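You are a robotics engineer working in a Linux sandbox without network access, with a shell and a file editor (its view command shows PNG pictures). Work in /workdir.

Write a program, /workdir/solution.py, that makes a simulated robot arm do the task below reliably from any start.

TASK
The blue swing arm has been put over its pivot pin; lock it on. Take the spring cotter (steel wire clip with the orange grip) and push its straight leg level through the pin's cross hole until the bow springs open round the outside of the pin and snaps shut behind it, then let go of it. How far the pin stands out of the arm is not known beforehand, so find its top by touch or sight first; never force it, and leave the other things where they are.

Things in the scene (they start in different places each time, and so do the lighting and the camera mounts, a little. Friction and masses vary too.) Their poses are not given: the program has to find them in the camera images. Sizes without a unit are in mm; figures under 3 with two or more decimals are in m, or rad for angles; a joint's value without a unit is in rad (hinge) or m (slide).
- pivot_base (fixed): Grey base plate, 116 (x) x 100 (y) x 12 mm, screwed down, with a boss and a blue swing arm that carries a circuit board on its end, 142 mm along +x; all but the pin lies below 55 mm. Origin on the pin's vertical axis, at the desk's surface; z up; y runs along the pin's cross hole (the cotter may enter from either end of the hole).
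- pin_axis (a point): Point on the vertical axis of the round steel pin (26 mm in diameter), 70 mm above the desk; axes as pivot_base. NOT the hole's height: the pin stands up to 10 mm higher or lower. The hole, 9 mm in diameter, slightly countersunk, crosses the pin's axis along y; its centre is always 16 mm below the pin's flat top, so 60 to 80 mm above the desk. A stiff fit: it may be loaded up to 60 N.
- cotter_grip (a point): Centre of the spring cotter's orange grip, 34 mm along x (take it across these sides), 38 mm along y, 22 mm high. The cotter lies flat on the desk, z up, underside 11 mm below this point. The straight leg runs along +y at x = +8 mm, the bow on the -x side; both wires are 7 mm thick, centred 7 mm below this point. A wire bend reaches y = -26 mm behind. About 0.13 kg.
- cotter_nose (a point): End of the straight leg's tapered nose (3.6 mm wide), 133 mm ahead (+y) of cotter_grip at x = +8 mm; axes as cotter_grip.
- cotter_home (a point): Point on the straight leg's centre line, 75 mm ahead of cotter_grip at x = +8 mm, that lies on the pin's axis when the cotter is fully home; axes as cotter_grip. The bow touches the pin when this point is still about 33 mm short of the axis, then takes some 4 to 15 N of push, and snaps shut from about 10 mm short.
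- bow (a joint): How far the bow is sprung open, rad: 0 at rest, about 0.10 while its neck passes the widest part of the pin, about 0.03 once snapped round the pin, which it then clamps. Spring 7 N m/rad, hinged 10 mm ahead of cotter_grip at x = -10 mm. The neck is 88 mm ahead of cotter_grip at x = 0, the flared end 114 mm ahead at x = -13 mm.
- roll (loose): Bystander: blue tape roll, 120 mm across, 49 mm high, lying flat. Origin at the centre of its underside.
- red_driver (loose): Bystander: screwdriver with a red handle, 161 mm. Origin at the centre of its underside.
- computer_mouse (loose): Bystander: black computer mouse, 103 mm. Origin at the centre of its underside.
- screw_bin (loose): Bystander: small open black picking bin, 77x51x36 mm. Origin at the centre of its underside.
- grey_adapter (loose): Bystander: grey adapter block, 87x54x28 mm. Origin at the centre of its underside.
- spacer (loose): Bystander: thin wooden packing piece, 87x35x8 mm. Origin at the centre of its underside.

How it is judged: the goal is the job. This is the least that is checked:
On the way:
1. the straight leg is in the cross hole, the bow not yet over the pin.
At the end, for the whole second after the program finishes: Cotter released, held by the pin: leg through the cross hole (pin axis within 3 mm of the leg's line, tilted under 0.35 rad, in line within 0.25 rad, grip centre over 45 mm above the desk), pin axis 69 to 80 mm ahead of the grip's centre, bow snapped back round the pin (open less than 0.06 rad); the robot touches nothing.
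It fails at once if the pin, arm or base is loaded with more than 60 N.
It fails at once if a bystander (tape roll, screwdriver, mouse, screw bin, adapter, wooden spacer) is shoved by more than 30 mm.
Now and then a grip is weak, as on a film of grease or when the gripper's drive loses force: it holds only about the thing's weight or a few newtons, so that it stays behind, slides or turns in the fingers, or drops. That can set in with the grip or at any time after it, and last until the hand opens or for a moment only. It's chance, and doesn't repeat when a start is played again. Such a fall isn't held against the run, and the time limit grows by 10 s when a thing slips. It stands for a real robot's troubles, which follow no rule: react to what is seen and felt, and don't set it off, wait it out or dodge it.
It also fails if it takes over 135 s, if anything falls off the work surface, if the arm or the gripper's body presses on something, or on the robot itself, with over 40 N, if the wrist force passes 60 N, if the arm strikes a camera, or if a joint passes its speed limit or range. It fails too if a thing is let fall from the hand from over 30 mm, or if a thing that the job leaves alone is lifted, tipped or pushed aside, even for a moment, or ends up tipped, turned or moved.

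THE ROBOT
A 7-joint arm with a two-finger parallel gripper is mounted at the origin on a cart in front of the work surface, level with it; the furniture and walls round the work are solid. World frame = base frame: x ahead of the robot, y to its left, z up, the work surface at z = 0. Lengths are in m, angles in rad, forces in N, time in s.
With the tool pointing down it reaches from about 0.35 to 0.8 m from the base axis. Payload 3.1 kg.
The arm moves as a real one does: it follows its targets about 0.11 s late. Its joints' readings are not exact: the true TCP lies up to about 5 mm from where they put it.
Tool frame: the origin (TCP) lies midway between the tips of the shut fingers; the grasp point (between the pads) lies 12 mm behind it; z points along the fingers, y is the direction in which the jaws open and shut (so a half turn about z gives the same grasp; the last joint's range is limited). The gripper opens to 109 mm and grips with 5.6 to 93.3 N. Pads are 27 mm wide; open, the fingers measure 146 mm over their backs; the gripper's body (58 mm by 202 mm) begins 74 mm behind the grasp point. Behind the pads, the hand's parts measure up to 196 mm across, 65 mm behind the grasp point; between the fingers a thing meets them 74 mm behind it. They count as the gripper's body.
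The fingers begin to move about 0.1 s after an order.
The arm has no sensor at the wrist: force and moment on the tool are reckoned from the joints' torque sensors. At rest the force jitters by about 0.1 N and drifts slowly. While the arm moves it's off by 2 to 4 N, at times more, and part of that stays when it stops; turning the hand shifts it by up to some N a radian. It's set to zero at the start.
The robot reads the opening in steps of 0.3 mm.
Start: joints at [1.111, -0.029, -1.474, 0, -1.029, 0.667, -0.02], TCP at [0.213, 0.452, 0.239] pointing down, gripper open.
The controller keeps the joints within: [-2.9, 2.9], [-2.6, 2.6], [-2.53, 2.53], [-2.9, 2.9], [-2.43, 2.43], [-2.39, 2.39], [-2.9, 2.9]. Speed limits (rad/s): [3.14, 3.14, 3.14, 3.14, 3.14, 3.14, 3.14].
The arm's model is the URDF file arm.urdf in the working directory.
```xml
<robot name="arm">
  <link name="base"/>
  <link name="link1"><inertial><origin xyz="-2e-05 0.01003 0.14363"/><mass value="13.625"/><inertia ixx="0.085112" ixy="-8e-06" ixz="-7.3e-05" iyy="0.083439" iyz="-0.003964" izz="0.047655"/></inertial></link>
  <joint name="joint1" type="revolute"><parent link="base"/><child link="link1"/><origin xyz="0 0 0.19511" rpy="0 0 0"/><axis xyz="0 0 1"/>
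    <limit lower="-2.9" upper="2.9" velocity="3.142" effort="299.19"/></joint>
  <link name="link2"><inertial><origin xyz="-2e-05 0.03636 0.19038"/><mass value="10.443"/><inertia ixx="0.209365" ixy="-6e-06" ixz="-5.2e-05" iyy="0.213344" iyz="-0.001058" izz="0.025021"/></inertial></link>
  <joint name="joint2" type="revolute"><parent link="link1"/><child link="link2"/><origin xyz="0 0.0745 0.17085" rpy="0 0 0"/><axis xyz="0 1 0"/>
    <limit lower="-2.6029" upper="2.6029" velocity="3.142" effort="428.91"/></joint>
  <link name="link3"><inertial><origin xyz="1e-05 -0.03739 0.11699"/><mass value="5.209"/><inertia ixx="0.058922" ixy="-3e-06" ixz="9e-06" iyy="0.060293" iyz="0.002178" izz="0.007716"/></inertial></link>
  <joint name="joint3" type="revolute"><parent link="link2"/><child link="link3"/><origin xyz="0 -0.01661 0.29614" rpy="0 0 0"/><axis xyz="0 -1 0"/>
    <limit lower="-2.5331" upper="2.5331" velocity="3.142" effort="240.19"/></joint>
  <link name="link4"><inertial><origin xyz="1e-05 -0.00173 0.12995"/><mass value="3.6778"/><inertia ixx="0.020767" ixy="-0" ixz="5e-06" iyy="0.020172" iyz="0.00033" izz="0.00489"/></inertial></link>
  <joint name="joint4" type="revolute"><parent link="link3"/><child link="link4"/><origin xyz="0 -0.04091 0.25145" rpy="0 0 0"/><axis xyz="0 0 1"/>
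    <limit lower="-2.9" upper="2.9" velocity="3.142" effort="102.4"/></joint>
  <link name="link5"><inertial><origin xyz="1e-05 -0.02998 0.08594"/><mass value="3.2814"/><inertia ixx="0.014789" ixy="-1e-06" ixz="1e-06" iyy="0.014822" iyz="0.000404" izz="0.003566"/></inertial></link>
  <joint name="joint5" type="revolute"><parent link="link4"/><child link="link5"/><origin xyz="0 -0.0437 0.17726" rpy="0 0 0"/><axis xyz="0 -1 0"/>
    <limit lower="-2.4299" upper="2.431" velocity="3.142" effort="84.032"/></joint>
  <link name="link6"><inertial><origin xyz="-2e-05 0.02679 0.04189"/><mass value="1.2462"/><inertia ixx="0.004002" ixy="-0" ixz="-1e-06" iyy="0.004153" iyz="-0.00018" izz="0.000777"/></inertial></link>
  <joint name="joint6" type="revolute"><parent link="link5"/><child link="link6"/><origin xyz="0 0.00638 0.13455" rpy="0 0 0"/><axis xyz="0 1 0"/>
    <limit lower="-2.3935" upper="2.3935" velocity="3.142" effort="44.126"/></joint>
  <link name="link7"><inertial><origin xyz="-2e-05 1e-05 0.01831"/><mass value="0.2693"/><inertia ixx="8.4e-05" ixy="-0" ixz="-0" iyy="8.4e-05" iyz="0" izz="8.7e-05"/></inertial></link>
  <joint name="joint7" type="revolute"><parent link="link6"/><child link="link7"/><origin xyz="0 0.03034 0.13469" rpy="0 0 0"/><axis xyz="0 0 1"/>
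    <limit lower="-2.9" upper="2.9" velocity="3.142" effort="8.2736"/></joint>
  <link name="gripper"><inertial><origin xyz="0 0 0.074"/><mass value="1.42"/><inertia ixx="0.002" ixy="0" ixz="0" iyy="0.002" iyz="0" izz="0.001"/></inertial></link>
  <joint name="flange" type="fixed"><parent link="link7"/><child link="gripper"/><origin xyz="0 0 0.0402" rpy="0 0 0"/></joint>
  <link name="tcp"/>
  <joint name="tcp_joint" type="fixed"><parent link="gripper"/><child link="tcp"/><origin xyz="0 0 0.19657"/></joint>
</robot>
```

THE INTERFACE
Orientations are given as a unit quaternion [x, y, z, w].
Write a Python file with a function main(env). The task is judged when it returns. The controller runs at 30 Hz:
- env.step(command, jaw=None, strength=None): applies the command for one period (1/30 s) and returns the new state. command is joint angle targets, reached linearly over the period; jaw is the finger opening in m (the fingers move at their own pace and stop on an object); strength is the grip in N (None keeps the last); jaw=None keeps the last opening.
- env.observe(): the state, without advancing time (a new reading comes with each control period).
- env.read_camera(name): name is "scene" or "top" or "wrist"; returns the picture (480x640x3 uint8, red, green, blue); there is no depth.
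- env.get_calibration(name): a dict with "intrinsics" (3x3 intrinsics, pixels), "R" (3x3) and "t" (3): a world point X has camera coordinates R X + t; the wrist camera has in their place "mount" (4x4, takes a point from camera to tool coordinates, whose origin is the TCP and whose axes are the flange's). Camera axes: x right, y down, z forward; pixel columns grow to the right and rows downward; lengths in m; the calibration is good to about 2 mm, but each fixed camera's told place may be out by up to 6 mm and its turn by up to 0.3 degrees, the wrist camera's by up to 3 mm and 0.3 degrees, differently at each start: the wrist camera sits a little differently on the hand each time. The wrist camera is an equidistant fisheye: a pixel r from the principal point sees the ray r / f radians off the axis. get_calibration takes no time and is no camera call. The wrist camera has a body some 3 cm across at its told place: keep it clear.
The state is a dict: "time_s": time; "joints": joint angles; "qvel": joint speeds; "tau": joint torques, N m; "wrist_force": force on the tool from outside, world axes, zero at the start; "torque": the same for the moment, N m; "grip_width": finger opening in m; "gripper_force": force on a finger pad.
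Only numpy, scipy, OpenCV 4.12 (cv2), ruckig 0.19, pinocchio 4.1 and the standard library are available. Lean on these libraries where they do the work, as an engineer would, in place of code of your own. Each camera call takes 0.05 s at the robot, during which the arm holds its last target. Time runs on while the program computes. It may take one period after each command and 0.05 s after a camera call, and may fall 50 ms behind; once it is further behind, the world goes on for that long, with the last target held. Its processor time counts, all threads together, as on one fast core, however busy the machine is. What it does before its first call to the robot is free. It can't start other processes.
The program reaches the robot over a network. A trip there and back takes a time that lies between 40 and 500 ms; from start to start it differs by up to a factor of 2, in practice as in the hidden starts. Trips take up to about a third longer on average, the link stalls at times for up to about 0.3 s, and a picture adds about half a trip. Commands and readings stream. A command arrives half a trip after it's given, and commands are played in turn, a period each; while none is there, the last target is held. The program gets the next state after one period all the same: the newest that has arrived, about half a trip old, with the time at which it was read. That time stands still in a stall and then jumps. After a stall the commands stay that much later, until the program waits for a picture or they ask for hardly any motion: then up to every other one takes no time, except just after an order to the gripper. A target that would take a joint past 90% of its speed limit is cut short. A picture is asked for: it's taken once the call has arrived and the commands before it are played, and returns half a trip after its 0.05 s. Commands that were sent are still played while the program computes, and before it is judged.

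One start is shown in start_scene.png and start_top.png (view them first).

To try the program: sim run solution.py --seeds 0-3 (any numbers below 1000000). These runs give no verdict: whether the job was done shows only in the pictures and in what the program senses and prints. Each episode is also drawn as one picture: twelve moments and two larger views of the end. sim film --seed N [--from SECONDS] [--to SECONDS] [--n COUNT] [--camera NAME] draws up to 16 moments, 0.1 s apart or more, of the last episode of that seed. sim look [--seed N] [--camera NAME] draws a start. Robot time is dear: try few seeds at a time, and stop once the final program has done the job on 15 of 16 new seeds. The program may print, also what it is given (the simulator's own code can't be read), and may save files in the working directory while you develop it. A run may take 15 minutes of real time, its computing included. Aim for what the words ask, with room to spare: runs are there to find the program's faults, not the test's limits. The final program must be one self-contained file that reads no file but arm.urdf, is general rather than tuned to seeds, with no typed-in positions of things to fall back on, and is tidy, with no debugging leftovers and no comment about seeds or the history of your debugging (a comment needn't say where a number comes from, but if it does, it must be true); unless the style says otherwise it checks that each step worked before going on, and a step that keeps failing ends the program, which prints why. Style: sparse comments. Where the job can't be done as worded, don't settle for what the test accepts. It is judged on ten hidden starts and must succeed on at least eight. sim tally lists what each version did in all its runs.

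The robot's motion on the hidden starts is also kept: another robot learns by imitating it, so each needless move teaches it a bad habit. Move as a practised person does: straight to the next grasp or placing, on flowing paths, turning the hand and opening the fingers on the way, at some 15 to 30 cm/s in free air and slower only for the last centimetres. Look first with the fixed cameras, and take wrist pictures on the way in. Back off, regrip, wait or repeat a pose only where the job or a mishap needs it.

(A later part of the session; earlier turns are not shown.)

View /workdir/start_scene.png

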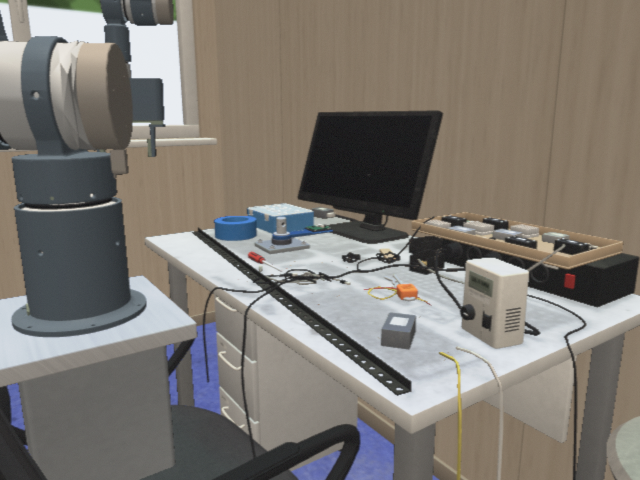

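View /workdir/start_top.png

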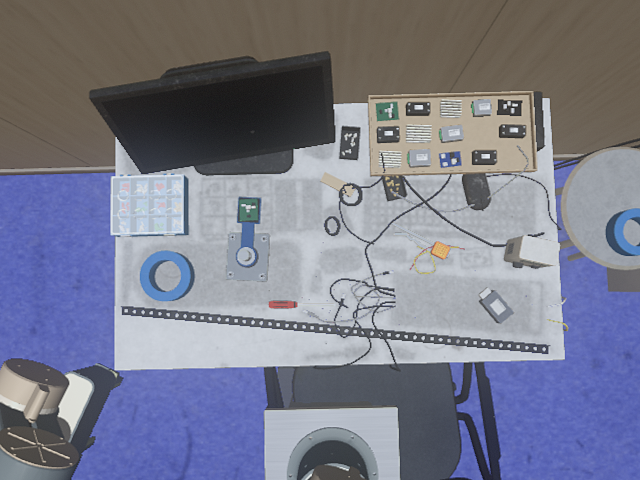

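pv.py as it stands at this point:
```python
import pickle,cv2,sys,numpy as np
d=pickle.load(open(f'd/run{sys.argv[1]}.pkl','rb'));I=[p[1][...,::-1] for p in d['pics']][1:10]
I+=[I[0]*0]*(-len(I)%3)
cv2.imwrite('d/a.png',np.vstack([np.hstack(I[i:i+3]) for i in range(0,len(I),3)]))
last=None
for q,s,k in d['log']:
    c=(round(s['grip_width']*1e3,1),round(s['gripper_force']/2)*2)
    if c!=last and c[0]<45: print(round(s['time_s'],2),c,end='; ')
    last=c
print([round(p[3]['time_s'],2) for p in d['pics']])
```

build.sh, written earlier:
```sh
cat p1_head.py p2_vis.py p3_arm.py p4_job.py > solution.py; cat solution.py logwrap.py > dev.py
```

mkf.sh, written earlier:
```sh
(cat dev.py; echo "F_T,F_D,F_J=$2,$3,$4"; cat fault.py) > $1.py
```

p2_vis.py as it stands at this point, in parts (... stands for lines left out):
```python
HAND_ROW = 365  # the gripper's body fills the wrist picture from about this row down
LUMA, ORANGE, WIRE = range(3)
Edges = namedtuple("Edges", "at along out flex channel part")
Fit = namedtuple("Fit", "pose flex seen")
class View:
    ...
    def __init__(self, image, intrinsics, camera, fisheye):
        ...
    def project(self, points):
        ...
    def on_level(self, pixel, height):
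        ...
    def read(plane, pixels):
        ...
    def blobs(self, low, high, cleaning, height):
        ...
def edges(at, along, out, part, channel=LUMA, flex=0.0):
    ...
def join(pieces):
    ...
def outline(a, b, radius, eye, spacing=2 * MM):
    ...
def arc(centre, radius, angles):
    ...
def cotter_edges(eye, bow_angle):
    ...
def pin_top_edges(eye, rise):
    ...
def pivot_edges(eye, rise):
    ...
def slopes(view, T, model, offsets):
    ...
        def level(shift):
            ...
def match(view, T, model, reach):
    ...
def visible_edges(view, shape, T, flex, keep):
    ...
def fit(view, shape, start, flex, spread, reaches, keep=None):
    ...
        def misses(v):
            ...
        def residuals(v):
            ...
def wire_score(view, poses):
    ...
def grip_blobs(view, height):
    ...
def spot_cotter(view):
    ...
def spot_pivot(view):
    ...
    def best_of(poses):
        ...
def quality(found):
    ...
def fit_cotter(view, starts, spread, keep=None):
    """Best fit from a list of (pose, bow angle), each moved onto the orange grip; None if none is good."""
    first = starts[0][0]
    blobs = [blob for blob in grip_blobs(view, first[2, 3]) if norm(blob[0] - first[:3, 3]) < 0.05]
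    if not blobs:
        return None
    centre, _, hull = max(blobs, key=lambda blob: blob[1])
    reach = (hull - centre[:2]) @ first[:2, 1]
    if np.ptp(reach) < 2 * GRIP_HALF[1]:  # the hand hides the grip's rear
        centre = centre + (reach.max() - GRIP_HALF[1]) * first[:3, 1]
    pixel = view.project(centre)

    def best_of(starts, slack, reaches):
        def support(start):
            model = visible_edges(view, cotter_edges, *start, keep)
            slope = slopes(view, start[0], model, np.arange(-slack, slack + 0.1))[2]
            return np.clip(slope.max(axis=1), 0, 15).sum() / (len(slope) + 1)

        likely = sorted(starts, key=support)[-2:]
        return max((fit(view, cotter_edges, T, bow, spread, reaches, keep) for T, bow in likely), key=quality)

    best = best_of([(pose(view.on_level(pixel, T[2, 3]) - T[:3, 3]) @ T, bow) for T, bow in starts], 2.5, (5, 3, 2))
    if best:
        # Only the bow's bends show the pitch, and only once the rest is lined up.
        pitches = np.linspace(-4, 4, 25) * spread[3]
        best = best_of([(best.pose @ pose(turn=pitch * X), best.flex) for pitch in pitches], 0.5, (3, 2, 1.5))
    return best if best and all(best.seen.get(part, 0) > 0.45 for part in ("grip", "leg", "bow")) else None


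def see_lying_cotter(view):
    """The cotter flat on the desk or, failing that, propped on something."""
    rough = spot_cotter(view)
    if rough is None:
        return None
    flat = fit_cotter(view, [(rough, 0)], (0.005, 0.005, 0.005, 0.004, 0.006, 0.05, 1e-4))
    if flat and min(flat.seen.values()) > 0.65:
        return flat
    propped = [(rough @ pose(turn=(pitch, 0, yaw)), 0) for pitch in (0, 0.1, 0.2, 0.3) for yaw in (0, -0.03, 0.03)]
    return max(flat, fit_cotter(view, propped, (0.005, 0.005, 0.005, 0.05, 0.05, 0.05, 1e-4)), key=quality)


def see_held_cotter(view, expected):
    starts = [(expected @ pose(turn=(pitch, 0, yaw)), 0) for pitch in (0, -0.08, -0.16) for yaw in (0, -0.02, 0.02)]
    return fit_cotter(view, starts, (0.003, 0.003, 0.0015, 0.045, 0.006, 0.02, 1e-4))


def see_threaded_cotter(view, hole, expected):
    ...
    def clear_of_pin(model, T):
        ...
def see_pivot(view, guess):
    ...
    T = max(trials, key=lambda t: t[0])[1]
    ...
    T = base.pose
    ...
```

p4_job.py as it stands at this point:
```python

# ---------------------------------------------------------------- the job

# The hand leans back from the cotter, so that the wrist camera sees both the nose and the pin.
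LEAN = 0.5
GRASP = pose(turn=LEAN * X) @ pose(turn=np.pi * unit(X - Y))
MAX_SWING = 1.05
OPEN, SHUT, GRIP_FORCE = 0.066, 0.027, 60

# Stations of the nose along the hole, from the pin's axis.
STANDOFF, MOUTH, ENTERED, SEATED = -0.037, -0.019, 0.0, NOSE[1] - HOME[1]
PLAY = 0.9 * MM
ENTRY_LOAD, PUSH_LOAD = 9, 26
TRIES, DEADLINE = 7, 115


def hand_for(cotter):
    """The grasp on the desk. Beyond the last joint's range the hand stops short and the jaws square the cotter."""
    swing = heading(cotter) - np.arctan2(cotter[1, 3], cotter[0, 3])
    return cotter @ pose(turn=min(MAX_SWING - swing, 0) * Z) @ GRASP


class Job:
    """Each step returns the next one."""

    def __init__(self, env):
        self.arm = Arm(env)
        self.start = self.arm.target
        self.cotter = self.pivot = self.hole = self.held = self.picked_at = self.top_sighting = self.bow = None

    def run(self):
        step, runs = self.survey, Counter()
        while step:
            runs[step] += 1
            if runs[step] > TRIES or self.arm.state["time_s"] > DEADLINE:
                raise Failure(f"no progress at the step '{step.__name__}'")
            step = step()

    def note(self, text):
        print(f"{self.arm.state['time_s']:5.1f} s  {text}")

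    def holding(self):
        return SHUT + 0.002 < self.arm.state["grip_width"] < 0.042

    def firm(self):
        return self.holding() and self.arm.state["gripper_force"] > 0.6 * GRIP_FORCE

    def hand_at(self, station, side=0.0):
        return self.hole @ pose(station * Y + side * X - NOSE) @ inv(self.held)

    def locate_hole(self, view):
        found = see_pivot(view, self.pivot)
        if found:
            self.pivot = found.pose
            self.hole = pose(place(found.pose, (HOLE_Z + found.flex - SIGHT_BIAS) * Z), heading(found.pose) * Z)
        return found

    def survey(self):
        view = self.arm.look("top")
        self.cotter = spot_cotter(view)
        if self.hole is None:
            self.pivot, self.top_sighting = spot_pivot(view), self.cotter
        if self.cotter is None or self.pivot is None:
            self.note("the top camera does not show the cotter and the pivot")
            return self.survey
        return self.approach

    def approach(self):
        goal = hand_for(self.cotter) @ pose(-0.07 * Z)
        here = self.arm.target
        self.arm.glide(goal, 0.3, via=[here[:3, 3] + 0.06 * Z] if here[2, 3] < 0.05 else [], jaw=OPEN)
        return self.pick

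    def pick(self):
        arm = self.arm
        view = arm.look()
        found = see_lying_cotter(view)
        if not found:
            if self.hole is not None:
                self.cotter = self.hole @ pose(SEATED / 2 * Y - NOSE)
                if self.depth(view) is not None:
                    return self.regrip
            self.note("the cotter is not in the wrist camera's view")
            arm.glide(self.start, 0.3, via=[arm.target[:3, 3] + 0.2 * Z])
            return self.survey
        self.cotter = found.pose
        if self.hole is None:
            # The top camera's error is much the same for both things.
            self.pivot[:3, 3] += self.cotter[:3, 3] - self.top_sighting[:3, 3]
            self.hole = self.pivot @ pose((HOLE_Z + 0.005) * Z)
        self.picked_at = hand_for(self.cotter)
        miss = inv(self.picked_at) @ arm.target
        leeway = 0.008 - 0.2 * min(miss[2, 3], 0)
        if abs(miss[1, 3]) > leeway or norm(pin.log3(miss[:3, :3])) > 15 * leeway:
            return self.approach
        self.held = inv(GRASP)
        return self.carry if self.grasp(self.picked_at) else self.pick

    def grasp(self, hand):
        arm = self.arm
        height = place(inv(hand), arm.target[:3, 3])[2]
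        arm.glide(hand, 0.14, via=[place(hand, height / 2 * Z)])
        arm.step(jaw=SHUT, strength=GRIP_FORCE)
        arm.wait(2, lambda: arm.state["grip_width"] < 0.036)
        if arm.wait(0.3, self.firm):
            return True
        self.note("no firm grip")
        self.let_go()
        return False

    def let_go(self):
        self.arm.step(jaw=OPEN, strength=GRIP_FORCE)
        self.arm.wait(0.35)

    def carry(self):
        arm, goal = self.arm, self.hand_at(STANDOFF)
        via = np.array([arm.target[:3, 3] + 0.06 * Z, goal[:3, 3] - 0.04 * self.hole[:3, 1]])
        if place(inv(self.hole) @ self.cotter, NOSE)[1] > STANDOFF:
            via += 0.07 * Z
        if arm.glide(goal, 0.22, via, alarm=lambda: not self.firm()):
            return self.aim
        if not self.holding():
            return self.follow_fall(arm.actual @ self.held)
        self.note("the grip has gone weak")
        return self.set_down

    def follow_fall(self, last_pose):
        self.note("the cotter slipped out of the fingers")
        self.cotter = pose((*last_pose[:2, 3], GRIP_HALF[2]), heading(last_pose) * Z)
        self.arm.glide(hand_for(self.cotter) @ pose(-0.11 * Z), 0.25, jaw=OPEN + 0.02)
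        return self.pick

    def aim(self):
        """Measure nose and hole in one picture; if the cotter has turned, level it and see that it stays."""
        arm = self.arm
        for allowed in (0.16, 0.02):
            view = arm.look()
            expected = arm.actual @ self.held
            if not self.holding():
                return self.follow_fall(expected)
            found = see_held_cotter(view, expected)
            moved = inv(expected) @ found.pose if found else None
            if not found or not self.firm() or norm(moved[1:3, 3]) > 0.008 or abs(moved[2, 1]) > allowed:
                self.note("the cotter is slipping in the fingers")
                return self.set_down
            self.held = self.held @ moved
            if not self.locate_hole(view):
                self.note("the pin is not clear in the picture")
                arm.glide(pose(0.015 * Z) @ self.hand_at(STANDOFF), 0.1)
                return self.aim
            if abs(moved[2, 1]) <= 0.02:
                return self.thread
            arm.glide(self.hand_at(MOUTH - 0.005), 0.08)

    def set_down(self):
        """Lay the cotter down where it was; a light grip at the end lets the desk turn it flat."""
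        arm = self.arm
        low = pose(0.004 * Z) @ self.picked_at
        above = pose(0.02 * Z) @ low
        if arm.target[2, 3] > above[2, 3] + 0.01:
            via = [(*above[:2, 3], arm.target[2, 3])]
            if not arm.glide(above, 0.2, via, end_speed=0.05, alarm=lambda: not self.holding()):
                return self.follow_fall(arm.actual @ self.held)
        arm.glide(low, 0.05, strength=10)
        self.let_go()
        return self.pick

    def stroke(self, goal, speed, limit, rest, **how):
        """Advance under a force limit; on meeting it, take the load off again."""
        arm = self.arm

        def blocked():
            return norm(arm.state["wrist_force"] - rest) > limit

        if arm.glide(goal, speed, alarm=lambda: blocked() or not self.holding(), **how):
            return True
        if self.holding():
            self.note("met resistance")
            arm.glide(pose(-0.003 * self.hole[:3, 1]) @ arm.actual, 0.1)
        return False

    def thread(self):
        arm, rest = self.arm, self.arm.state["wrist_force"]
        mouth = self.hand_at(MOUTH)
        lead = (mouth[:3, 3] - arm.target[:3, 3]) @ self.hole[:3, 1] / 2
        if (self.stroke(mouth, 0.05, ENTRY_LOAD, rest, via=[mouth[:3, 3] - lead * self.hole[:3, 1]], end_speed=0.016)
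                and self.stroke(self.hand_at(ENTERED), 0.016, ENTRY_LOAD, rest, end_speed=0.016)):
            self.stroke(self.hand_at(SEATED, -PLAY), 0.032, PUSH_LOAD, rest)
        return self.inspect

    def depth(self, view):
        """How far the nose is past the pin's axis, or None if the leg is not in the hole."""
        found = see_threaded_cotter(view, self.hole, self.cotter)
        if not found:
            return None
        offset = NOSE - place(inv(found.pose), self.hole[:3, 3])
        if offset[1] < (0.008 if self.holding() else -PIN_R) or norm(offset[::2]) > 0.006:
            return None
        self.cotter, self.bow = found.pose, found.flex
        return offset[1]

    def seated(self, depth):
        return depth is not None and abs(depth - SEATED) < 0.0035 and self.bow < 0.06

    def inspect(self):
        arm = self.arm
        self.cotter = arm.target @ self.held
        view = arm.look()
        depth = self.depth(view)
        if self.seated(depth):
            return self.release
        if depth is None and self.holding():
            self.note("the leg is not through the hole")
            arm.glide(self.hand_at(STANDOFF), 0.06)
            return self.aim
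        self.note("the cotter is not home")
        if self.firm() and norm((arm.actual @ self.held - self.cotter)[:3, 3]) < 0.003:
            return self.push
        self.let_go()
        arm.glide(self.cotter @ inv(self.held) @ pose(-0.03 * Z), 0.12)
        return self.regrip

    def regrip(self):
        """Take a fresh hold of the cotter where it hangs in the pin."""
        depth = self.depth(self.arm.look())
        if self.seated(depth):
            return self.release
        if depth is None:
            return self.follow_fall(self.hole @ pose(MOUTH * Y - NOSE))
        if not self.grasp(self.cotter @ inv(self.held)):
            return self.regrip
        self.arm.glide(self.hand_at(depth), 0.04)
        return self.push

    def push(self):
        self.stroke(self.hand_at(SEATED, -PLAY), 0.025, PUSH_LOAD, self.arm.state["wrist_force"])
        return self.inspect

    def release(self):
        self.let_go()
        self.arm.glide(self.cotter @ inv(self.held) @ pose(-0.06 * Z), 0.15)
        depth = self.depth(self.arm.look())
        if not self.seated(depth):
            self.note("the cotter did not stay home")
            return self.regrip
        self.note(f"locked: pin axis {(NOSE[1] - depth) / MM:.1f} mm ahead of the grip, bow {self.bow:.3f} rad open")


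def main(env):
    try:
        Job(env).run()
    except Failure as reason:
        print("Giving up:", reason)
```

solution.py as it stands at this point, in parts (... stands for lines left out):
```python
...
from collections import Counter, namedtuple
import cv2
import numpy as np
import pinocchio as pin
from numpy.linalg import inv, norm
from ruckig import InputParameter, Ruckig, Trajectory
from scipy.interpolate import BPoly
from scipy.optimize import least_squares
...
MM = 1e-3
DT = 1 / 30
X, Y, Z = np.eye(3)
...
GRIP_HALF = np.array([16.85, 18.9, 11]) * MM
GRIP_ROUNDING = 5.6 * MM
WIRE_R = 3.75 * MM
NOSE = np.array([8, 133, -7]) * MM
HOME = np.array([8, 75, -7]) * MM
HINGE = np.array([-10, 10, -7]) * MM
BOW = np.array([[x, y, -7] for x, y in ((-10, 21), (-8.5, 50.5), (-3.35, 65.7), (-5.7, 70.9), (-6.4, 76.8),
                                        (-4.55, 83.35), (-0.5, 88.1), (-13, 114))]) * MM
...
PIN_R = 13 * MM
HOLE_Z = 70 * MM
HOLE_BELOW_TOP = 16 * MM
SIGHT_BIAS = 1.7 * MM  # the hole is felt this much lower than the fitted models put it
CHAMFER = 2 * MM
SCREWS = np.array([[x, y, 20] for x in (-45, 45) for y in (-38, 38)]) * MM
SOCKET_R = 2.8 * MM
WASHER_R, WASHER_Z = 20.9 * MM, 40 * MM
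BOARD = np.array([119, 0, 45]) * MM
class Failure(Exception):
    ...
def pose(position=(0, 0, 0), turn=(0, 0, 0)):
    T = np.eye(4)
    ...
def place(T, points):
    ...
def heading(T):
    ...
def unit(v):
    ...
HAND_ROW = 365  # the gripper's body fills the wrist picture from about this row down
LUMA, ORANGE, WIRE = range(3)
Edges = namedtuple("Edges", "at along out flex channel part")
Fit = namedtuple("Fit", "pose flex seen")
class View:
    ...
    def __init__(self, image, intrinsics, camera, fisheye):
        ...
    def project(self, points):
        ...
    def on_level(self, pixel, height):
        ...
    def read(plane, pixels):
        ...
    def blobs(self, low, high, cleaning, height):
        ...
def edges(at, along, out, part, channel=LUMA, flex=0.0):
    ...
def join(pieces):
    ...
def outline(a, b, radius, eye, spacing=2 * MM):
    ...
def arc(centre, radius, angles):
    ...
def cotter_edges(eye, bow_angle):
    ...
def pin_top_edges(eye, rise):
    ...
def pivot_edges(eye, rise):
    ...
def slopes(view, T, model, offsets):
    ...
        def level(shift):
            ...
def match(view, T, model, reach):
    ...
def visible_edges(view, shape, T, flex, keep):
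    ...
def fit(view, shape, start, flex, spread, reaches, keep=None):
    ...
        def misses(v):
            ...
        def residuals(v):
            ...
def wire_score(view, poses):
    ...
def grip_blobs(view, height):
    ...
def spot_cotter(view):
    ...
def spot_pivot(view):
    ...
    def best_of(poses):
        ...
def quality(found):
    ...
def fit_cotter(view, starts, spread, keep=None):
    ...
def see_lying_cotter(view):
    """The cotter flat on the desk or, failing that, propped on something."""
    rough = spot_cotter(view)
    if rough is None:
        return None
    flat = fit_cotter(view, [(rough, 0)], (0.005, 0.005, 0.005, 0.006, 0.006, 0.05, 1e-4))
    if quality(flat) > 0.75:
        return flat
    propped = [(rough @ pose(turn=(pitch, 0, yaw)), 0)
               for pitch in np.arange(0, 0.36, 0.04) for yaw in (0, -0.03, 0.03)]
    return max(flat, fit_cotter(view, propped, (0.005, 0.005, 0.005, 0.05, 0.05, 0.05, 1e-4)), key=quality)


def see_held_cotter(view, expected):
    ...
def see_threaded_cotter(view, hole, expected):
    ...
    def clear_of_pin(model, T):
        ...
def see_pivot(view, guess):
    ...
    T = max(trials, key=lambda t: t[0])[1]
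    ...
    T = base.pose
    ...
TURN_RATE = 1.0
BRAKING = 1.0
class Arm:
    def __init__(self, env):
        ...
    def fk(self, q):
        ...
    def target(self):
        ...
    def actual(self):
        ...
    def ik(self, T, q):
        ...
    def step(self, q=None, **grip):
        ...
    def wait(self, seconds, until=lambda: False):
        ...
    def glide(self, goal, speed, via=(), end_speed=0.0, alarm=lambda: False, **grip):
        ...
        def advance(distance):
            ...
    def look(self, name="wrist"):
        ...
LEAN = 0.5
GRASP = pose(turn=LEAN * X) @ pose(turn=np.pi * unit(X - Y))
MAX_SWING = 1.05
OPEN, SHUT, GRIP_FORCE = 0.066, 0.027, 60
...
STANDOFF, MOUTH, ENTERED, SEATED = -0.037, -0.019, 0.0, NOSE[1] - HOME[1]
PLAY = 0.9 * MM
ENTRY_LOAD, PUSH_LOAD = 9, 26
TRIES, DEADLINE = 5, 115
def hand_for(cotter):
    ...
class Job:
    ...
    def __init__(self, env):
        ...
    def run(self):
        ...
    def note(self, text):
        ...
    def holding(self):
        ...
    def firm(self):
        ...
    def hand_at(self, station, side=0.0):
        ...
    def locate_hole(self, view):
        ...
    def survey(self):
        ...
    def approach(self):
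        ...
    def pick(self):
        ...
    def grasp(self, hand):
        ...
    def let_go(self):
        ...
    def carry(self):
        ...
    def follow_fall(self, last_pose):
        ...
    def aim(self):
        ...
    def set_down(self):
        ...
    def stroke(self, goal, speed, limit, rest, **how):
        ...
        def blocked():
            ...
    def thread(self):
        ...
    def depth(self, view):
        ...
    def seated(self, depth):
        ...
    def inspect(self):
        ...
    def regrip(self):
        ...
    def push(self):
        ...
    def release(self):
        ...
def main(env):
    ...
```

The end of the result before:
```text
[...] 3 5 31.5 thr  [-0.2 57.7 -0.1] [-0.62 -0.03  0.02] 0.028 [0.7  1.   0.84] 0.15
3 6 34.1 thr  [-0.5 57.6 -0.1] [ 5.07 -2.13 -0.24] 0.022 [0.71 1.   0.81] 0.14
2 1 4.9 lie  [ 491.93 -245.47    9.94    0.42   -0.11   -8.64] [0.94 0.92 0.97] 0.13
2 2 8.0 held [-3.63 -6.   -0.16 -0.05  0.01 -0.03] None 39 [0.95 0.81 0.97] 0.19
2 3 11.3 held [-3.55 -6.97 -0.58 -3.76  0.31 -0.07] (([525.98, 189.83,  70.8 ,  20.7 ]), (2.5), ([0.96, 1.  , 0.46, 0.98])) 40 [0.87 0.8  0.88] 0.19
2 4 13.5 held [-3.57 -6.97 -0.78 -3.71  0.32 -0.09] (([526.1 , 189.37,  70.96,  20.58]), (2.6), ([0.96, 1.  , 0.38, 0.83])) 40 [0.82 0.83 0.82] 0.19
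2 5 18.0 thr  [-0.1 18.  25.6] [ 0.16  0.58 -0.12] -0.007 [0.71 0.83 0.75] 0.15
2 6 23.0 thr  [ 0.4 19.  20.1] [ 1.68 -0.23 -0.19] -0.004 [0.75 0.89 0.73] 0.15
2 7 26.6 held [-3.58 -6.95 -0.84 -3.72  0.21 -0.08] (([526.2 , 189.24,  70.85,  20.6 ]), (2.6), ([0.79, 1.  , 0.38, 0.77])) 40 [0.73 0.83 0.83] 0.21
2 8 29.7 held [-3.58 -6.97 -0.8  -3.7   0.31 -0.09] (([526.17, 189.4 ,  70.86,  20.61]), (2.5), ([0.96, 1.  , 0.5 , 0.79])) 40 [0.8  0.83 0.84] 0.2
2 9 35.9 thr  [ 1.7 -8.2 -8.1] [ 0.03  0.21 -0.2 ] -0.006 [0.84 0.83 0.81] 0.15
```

```bash
cd /workdir; python3 - <<'E'
s=open('p2_vis.py').read()
s=s.replace('''2.5, (5, 3, 2))
    if best:
''','''2.5, (5, 3, 2))
    if best and spread[3] > 0.01:
''').replace("0.004, 0.006, 0.05","0.006, 0.006, 0.05").replace("for yaw in (0, -0.02, 0.02)]","for yaw in np.linspace(-0.04, 0.04, 5)]").replace("for pitch in (0, -0.08, -0.16) for","for pitch in (0, -0.12) for")
open('p2_vis.py','w').write(s)
s=open('p4_job.py').read()
s=s.replace("MAX_SWING = 1.05","MAX_SWING = 1.1").replace("GRASP = pose(turn=LEAN * X)","PAD_OFFSET = 1.8 * MM  # on average the wrist camera sees a gripped thing this far off centre\nGRASP = pose(PAD_OFFSET * X, LEAN * X)")
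s=s.replace("Beyond the last joint's range the hand stops short and the jaws square the cotter.","The hand turns no further than the last joint's range allows.")
open('p4_job.py','w').write(s)
E
sh build.sh; python3 replay.py 6064 5 | grep held | cut -c1-60; sh mkf.sh fb 5.6 9 0.0339; sh mkf.sh fc 2.9 0.5 0.037; sim run fb.py --seeds 8;  sim run fc.py --seeds 9
```

```text
6064 2 10.3 held [-0.65  0.61 -0.26  0.16 -0.01 -1.05] (arra
6064 3 12.4 held [-0.74  0.69 -0.66  0.46  0.03 -1.13] (arra
6064 5 21.1 held [-0.58  0.39 -0.07 -0.09 -0.04 -1.53] (arra
6064 6 23.2 held [-0.66  0.45 -0.42  0.21 -0.05 -1.6 ] (arra
6064 8 32.0 held [-0.56  1.04  0.09 -0.13 -0.05 -1.36] (arra
6064 9 34.0 held [-0.61  1.08 -0.13  0.12 -0.08 -1.4 ] (arra
6064 11 42.8 held [-0.61  0.87 -0.34  0.04  0.01 -1.43] (arr
6064 12 44.8 held [-0.67  0.93 -0.67  0.3  -0.02 -1.48] (arr
5 2 9.7 held [  0.12  -3.98  -8.97 -14.88  -0.06  -0.06] (ar
5 4 17.5 held [ 0.33 -0.05  0.02  0.02  0.1  -0.49] (array([
seed 8: ran (20.38 s, 0.47 s of it while the program computed)
  peaks (forces smoothed over 0.04 s; joint_speed as a share of its limit): {'wrist_N': 7.09, 'joint_speed': 0.39}
  printed:
     18.7 s  locked: pin axis 76.5 mm ahead of the grip, bow 0.024 rad open
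    log 6064
seed 8 drawn, picture: /workdir/pics/film_20_8.png
1 run
seed 9: ran (32.07 s, 1.88 s of it while the program computed)
  peaks (forces smoothed over 0.04 s; joint_speed as a share of its limit): {'wrist_N': 9.19, 'joint_speed': 0.44}
  printed:
     12.2 s  the cotter is not home
     15.1 s  the cotter slipped out of the fingers
     30.4 s  locked: pin axis 75.7 mm ahead of the grip, bow 0.023 rad open
    log 6519
seed 9 drawn, picture: /workdir/pics/film_21_9.png
1 run
```

```bash
cd /workdir; python3 pv.py 6064;python3 replay.py 6519 | sed 's/np.float64//;s/array//g'; python3 pv.py 6519; sh mkf.sh fb 6.3 9 0.0342;  sim run fb.py --seeds 10
```

View /workdir/d/a.png

```text
7.11 (40.9, 0); 7.14 (34.5, 0); 7.17 (33.6, 60); 13.47 (33.9, 6); 13.6 (33.9, 4); 14.57 (33.9, 6); 14.6 (33.9, 4); 14.63 (33.9, 6); 14.73 (33.9, 4); 16.78 (36.4, 0); 16.82 (40.9, 0); [0.55, 5.02, 10.28, 16.03, 18.72]
6519 1 4.9 lie  [ 531.72 -191.03   12.88    0.02   -0.05   23.4 ] [0.92 1.   0.93] 0.04
6519 2 9.5 held [ 1.53  0.28 -0.83  0.09 -0.01  0.78] (([550.02, 119.58,  61.95,  12.69]), (-8.1), ([1.  , 1.  , 0.17, 0.96])) 60 [0.86 1.   0.89] 0.17
6519 3 12.2 held None (([550.39, 118.9 ,  61.96,  12.64]), (-8.0), ([1.  , 1.  , 0.12, 1.  ])) 0 None 0.17
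6519 4 15.1 lie  [592.   -49.21  11.95   5.58   0.64  18.77] [0.84 1.   0.88] 0.17
6519 5 17.5 lie  [591.73 -48.81  12.42   4.87   0.34  18.77] [0.79 1.   0.86] 0.17
6519 6 22.1 held [ 1.63 -3.5   0.32 -0.35 -0.19 -0.06] (([549.7 , 119.13,  61.79,  12.63]), (-7.9), ([1.  , 1.  , 0.12, 1.  ])) 60 [0.91 1.   0.93] 0.17
6519 7 27.8 thr  [-0.3 57.5 -0.5] [-0.3  -0.11 -0.13] 0.018 [0.58 1.   0.84] 0.12
6519 8 30.4 thr  [ 0.1 57.4 -0.1] [ 4.75 -4.66 -1.07] 0.022 [0.76 1.   0.95] 0.13
6.92 (42.4, 0); 6.95 (36.1, 0); 6.98 (33.6, 60); 10.53 (33.9, 6); 10.62 (35.1, 0); 10.66 (36.1, 0); 10.69 (36.7, 0); 10.76 (37.0, 0); 11.12 (35.5, 0); 11.15 (32.7, 0); 11.19 (29.4, 0); 11.22 (28.2, 0); 11.26 (27.6, 0); 11.29 (27.3, 0); 11.35 (27.0, 0); 13.31 (27.9, 0); 13.35 (32.4, 0); 13.38 (37.9, 0); 13.42 (44.2, 0); 19.95 (44.2, 0); 19.98 (37.6, 0); 20.02 (33.6, 60); 28.48 (35.1, 0); 28.51 (39.4, 0); 28.53 (43.3, 0); [0.53, 4.86, 9.52, 12.19, 15.07, 17.48, 22.13, 27.76, 30.42]
seed 10: ran (36.85 s, 1.31 s of it while the program computed)
  peaks (forces smoothed over 0.04 s; joint_speed as a share of its limit): {'wrist_N': 9.47, 'joint_speed': 0.44}
  printed:
     15.8 s  the cotter is not home
     24.0 s  the cotter is not home
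     35.2 s  locked: pin axis 76.5 mm ahead of the grip, bow 0.023 rad open
    log 7707
seed 10 drawn, picture: /workdir/pics/film_22_10.png
1 run
```

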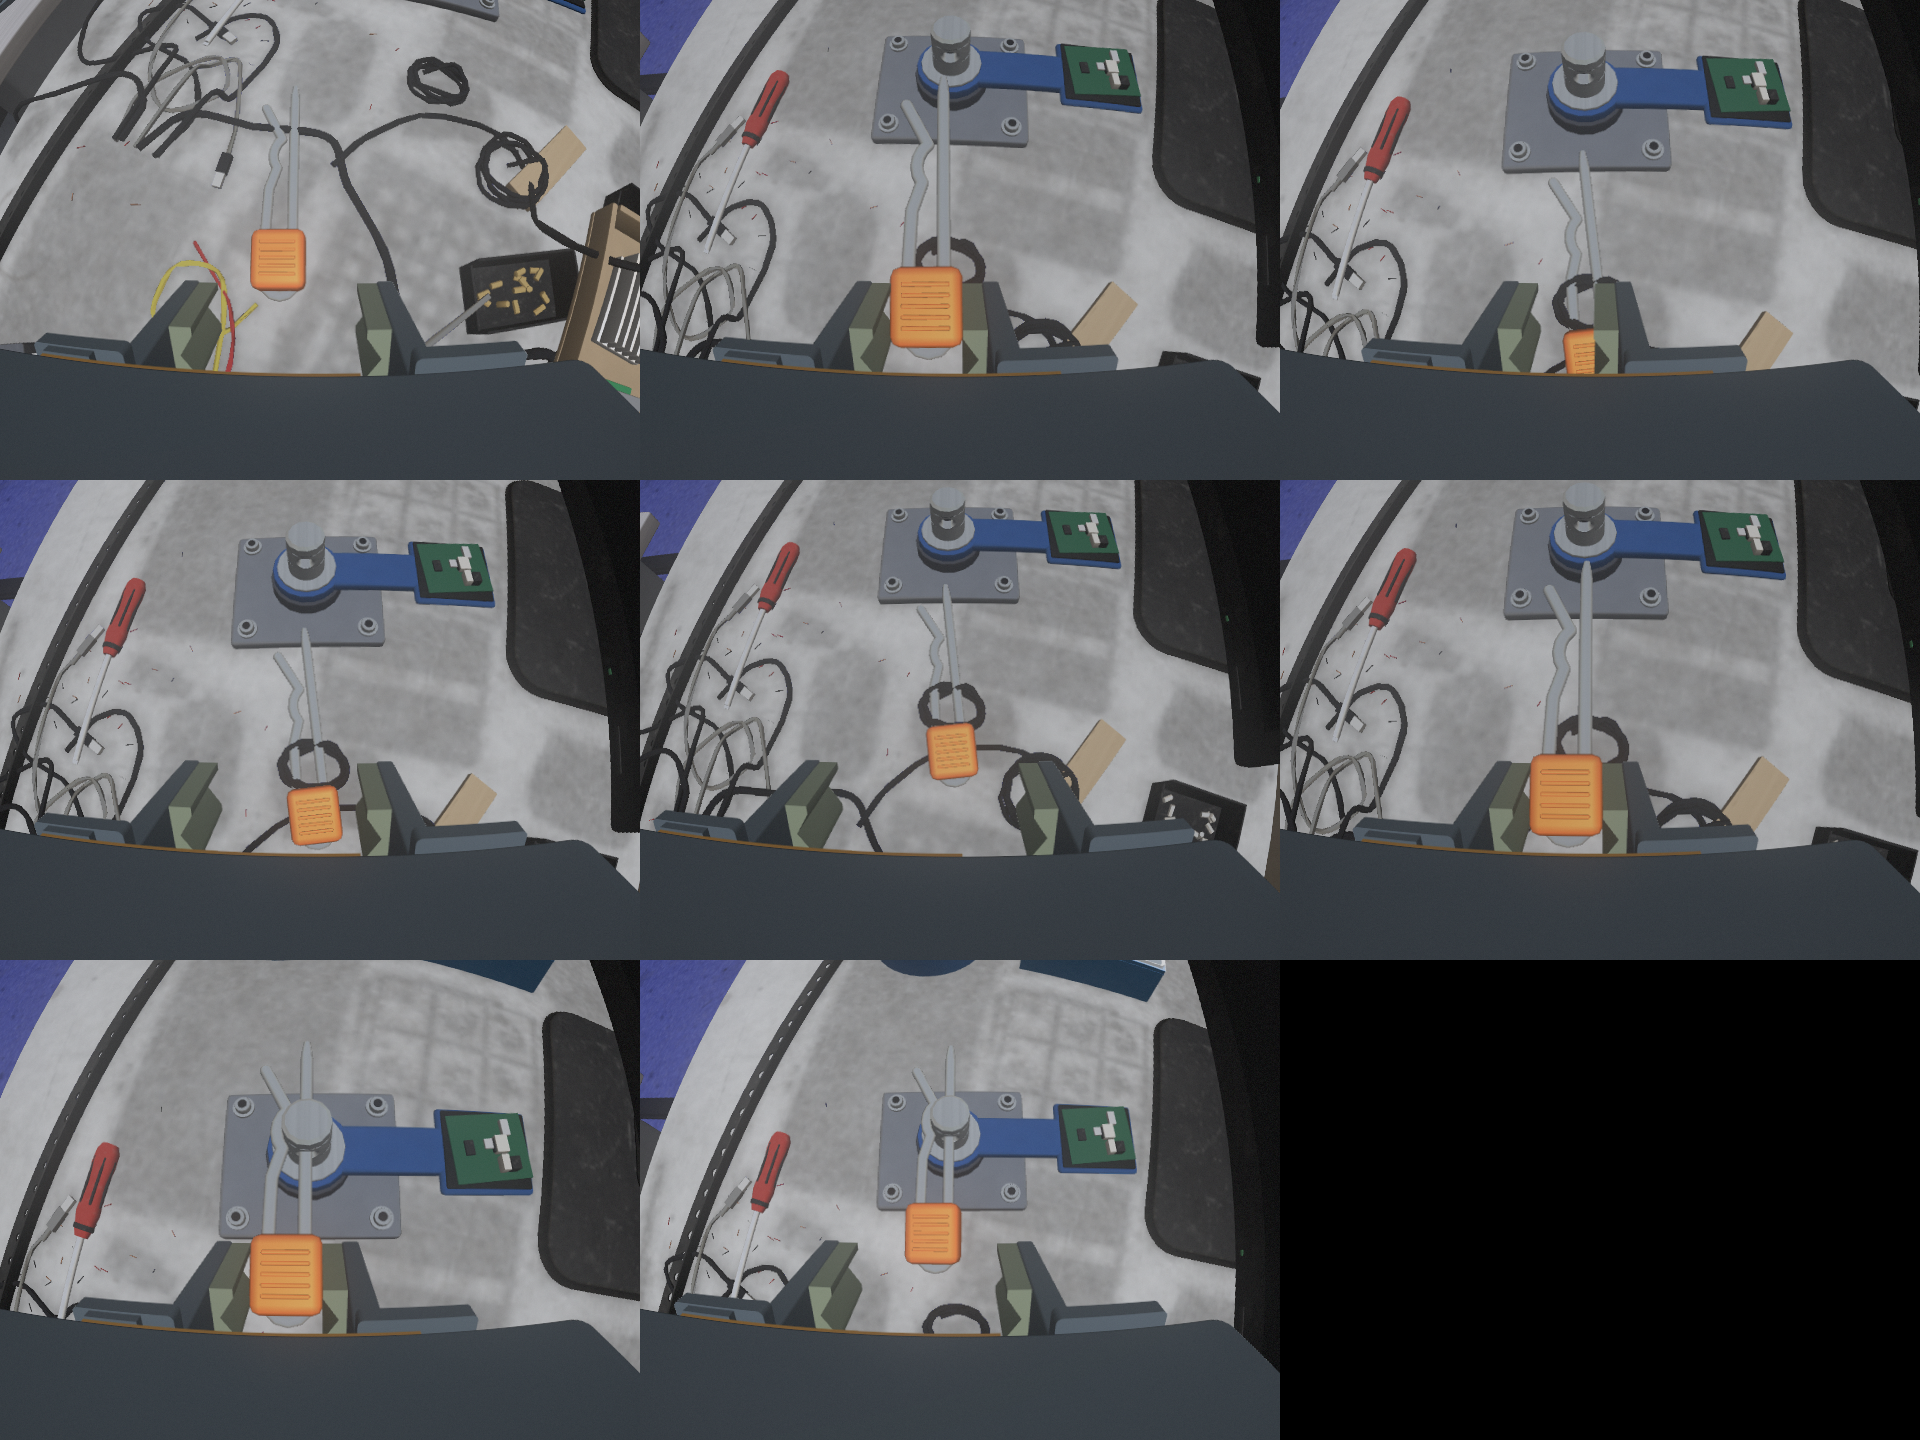

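```bash
cd /workdir; python3 replay.py 7707 | sed 's/np.float64//;s/array//g'; python3 pv.py 7707
```

View /workdir/d/a.png

```text
7707 1 5.0 lie  [ 510.1  -278.44    9.96    0.03   -0.03   18.67] [0.93 0.88 0.77] 0.04
7707 2 10.0 held [-1.61  0.32 -0.51 -0.47  0.01 -0.61] (([551.12, 112.48,  65.42, -15.95]), (-0.1), ([0.96, 1.  , 0.88, 0.94])) 60 [0.87 0.77 0.82] 0.19
7707 3 15.8 thr  [ 0.5 34.6  0.5] [ 2.5   0.24 -0.87] 0.041 [0.76 0.92 0.69] 0.13
7707 4 18.4 thr  [ 0.3 34.6  1.4] [ 5.44  0.99 -1.  ] 0.04 [0.69 1.   0.72] 0.14
7707 5 24.0 thr  [ 1.  34.1  0.6] [ 8.86 -1.88 -1.7 ] 0.048 [0.65 0.9  0.63] 0.51
7707 6 27.0 thr  [-0.  35.9  0.1] [ 5.72 -2.21 -0.92] 0.048 [0.71 1.   0.67] 0.14
7707 7 32.5 thr  [ 0.3 56.8 -0.2] [-0.51  1.2  -0.49] 0.019 [0.6  1.   0.77] 0.14
7707 8 35.2 thr  [ 0.7 56.5  0.5] [ 4.72 -4.82 -0.97] 0.023 [0.67 1.   0.85] 0.14
7.08 (40.9, 0); 7.12 (34.5, 0); 7.15 (33.6, 60); 14.13 (34.2, 6); 14.27 (34.2, 4); 14.3 (34.2, 2); 16.54 (36.7, 0); 16.57 (41.2, 0); 20.34 (40.9, 0); 20.38 (34.5, 0); 20.41 (33.6, 60); 21.11 (33.6, 46); 21.14 (33.6, 42); 22.84 (33.3, 42); 25.09 (35.5, 0); 25.12 (40.0, 0); 28.78 (40.9, 0); 28.82 (34.5, 0); 28.85 (33.6, 60); 33.24 (36.1, 0); 33.27 (40.6, 0); [0.55, 5.05, 10.02, 15.78, 18.44, 23.98, 26.96, 32.48, 35.17]
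```

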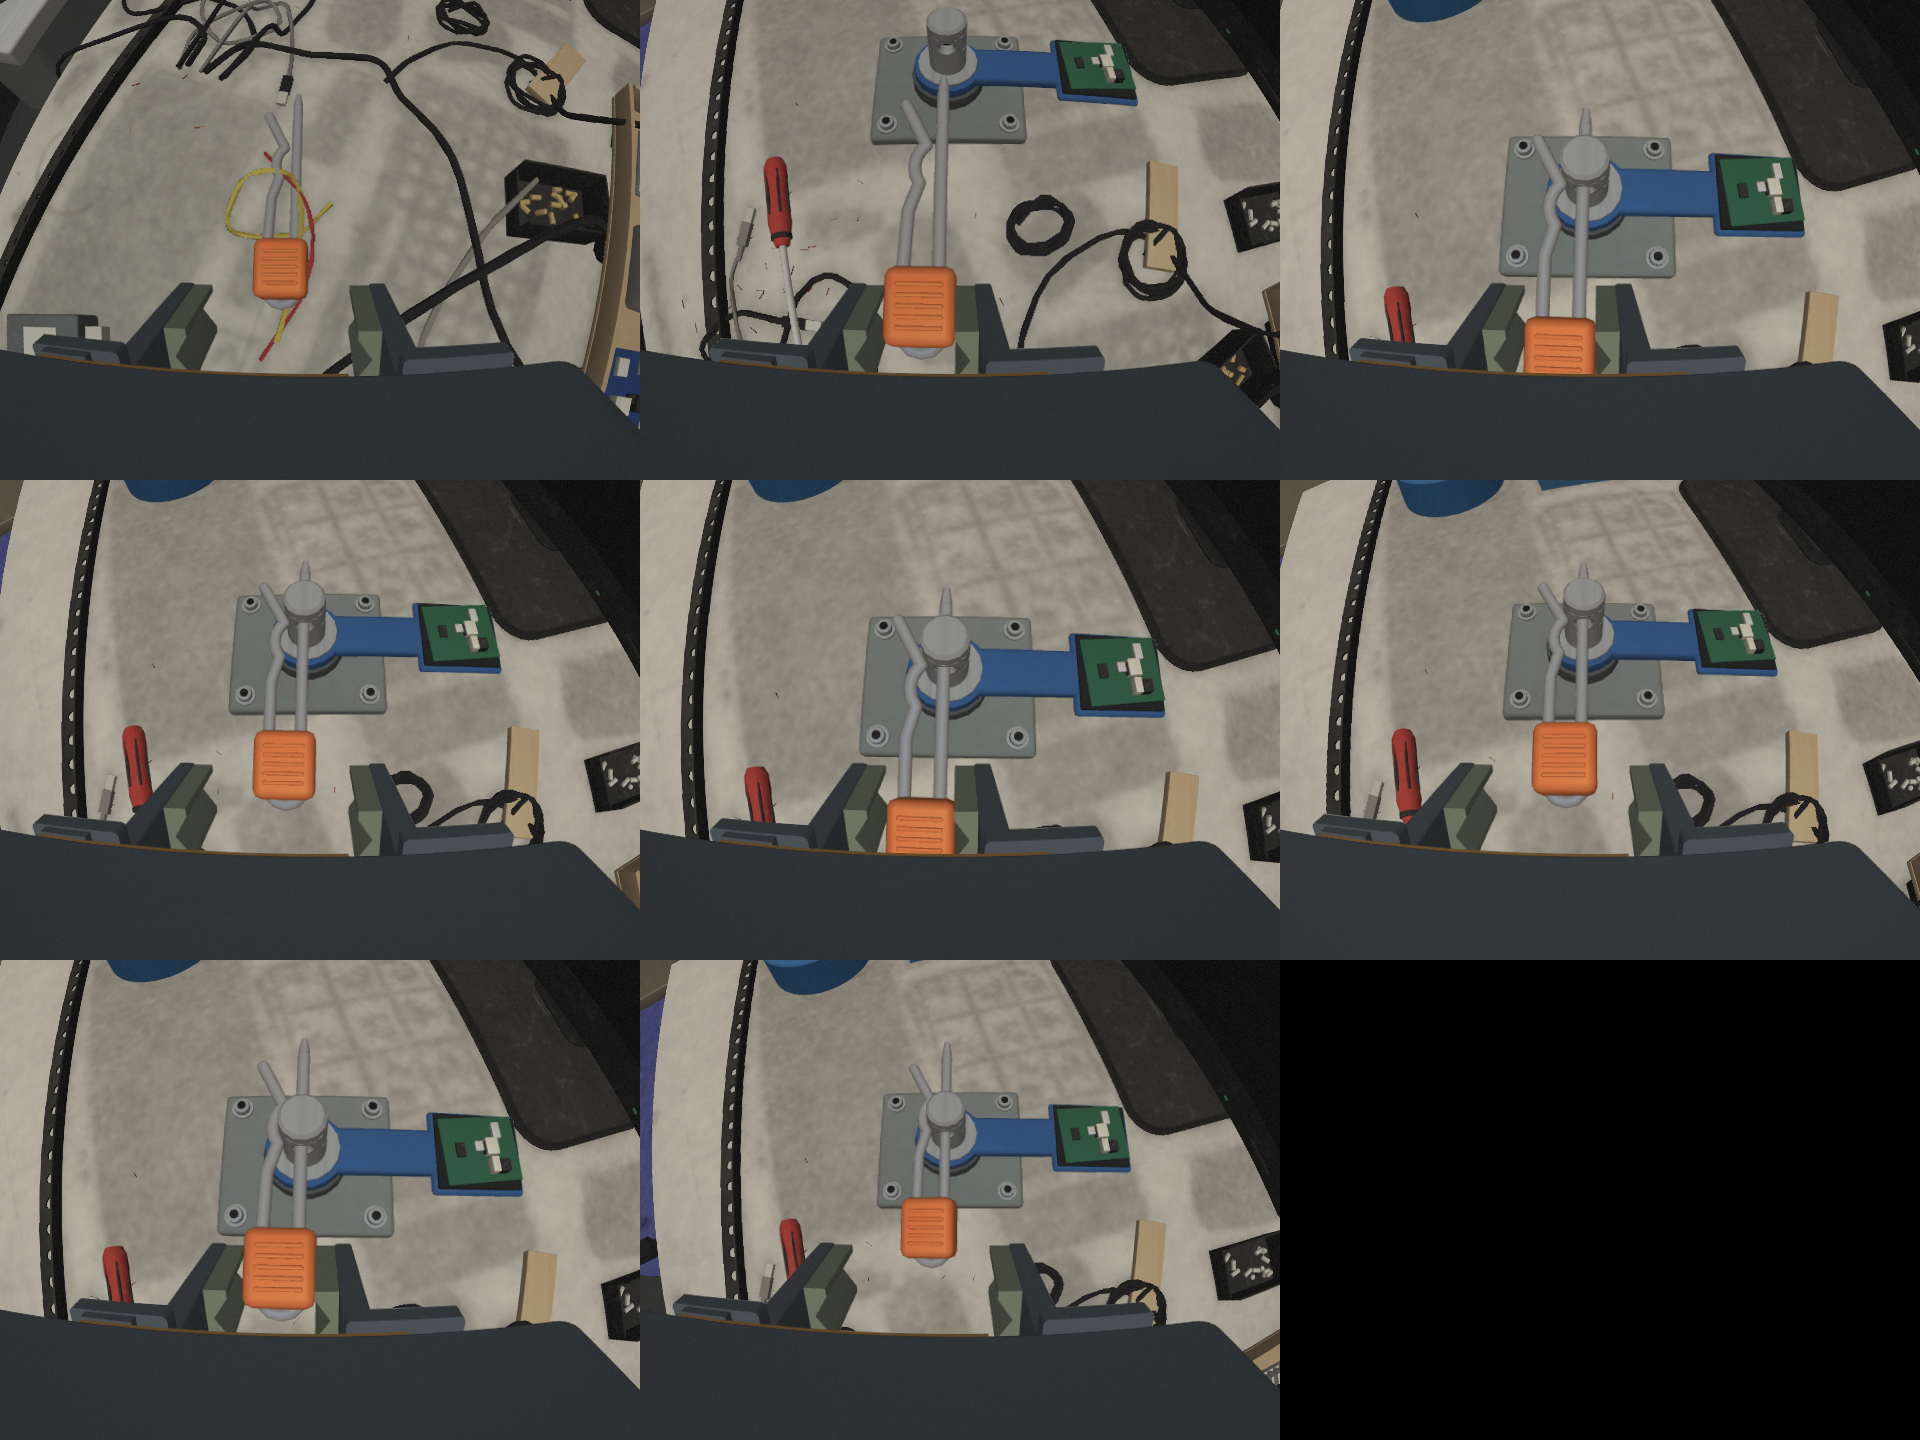

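```bash
cd /workdir; python3 - <<'E'
s=open('p4_job.py').read()
s=s.replace("            via += 0.07 * Z\n","            via += 0.03 * Z\n            via[0] -= 0.08 * pose(turn=heading(self.cotter) * Z)[:3, 1]\n")
s=s.replace('''        view = arm.look()
        depth = self.depth(view)
        if self.seated(depth):
            return self.release
        if depth is None and self.holding():
            self.note("the leg is not through the hole")
''','''        depth = self.depth(arm.look())
        if self.seated(depth):
            return self.release
        if depth is None and not self.holding():
            return self.follow_fall(self.hole @ pose(MOUTH * Y - NOSE))
        if depth is None:
            self.note("the leg is not through the hole")
''')
open('p4_job.py','w').write(s)
E
sh build.sh; sh mkf.sh fa 3.2 0.22 0.0346; sh mkf.sh fb 4.3 0.6 0.037; sim run fa.py --seeds 11; sim run fb.py --seeds 12
```

```text
seed 11: ran (29.72 s, 1.38 s of it while the program computed)
  peaks (forces smoothed over 0.04 s; joint_speed as a share of its limit): {'wrist_N': 8.54, 'joint_speed': 0.42}
  printed:
     12.2 s  the cotter slipped out of the fingers
     28.0 s  locked: pin axis 76.3 mm ahead of the grip, bow 0.021 rad open
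    log 1433
seed 11 drawn, picture: /workdir/pics/film_23_11.png
1 run
seed 12: ran (30.2 s, 1.27 s of it while the program computed)
  peaks (forces smoothed over 0.04 s; joint_speed as a share of its limit): {'wrist_N': 6.78, 'joint_speed': 0.4}
  printed:
     13.3 s  the cotter slipped out of the fingers
     28.6 s  locked: pin axis 76.5 mm ahead of the grip, bow 0.021 rad open
    log 3097
seed 12 drawn, picture: /workdir/pics/film_24_12.png
1 run
```

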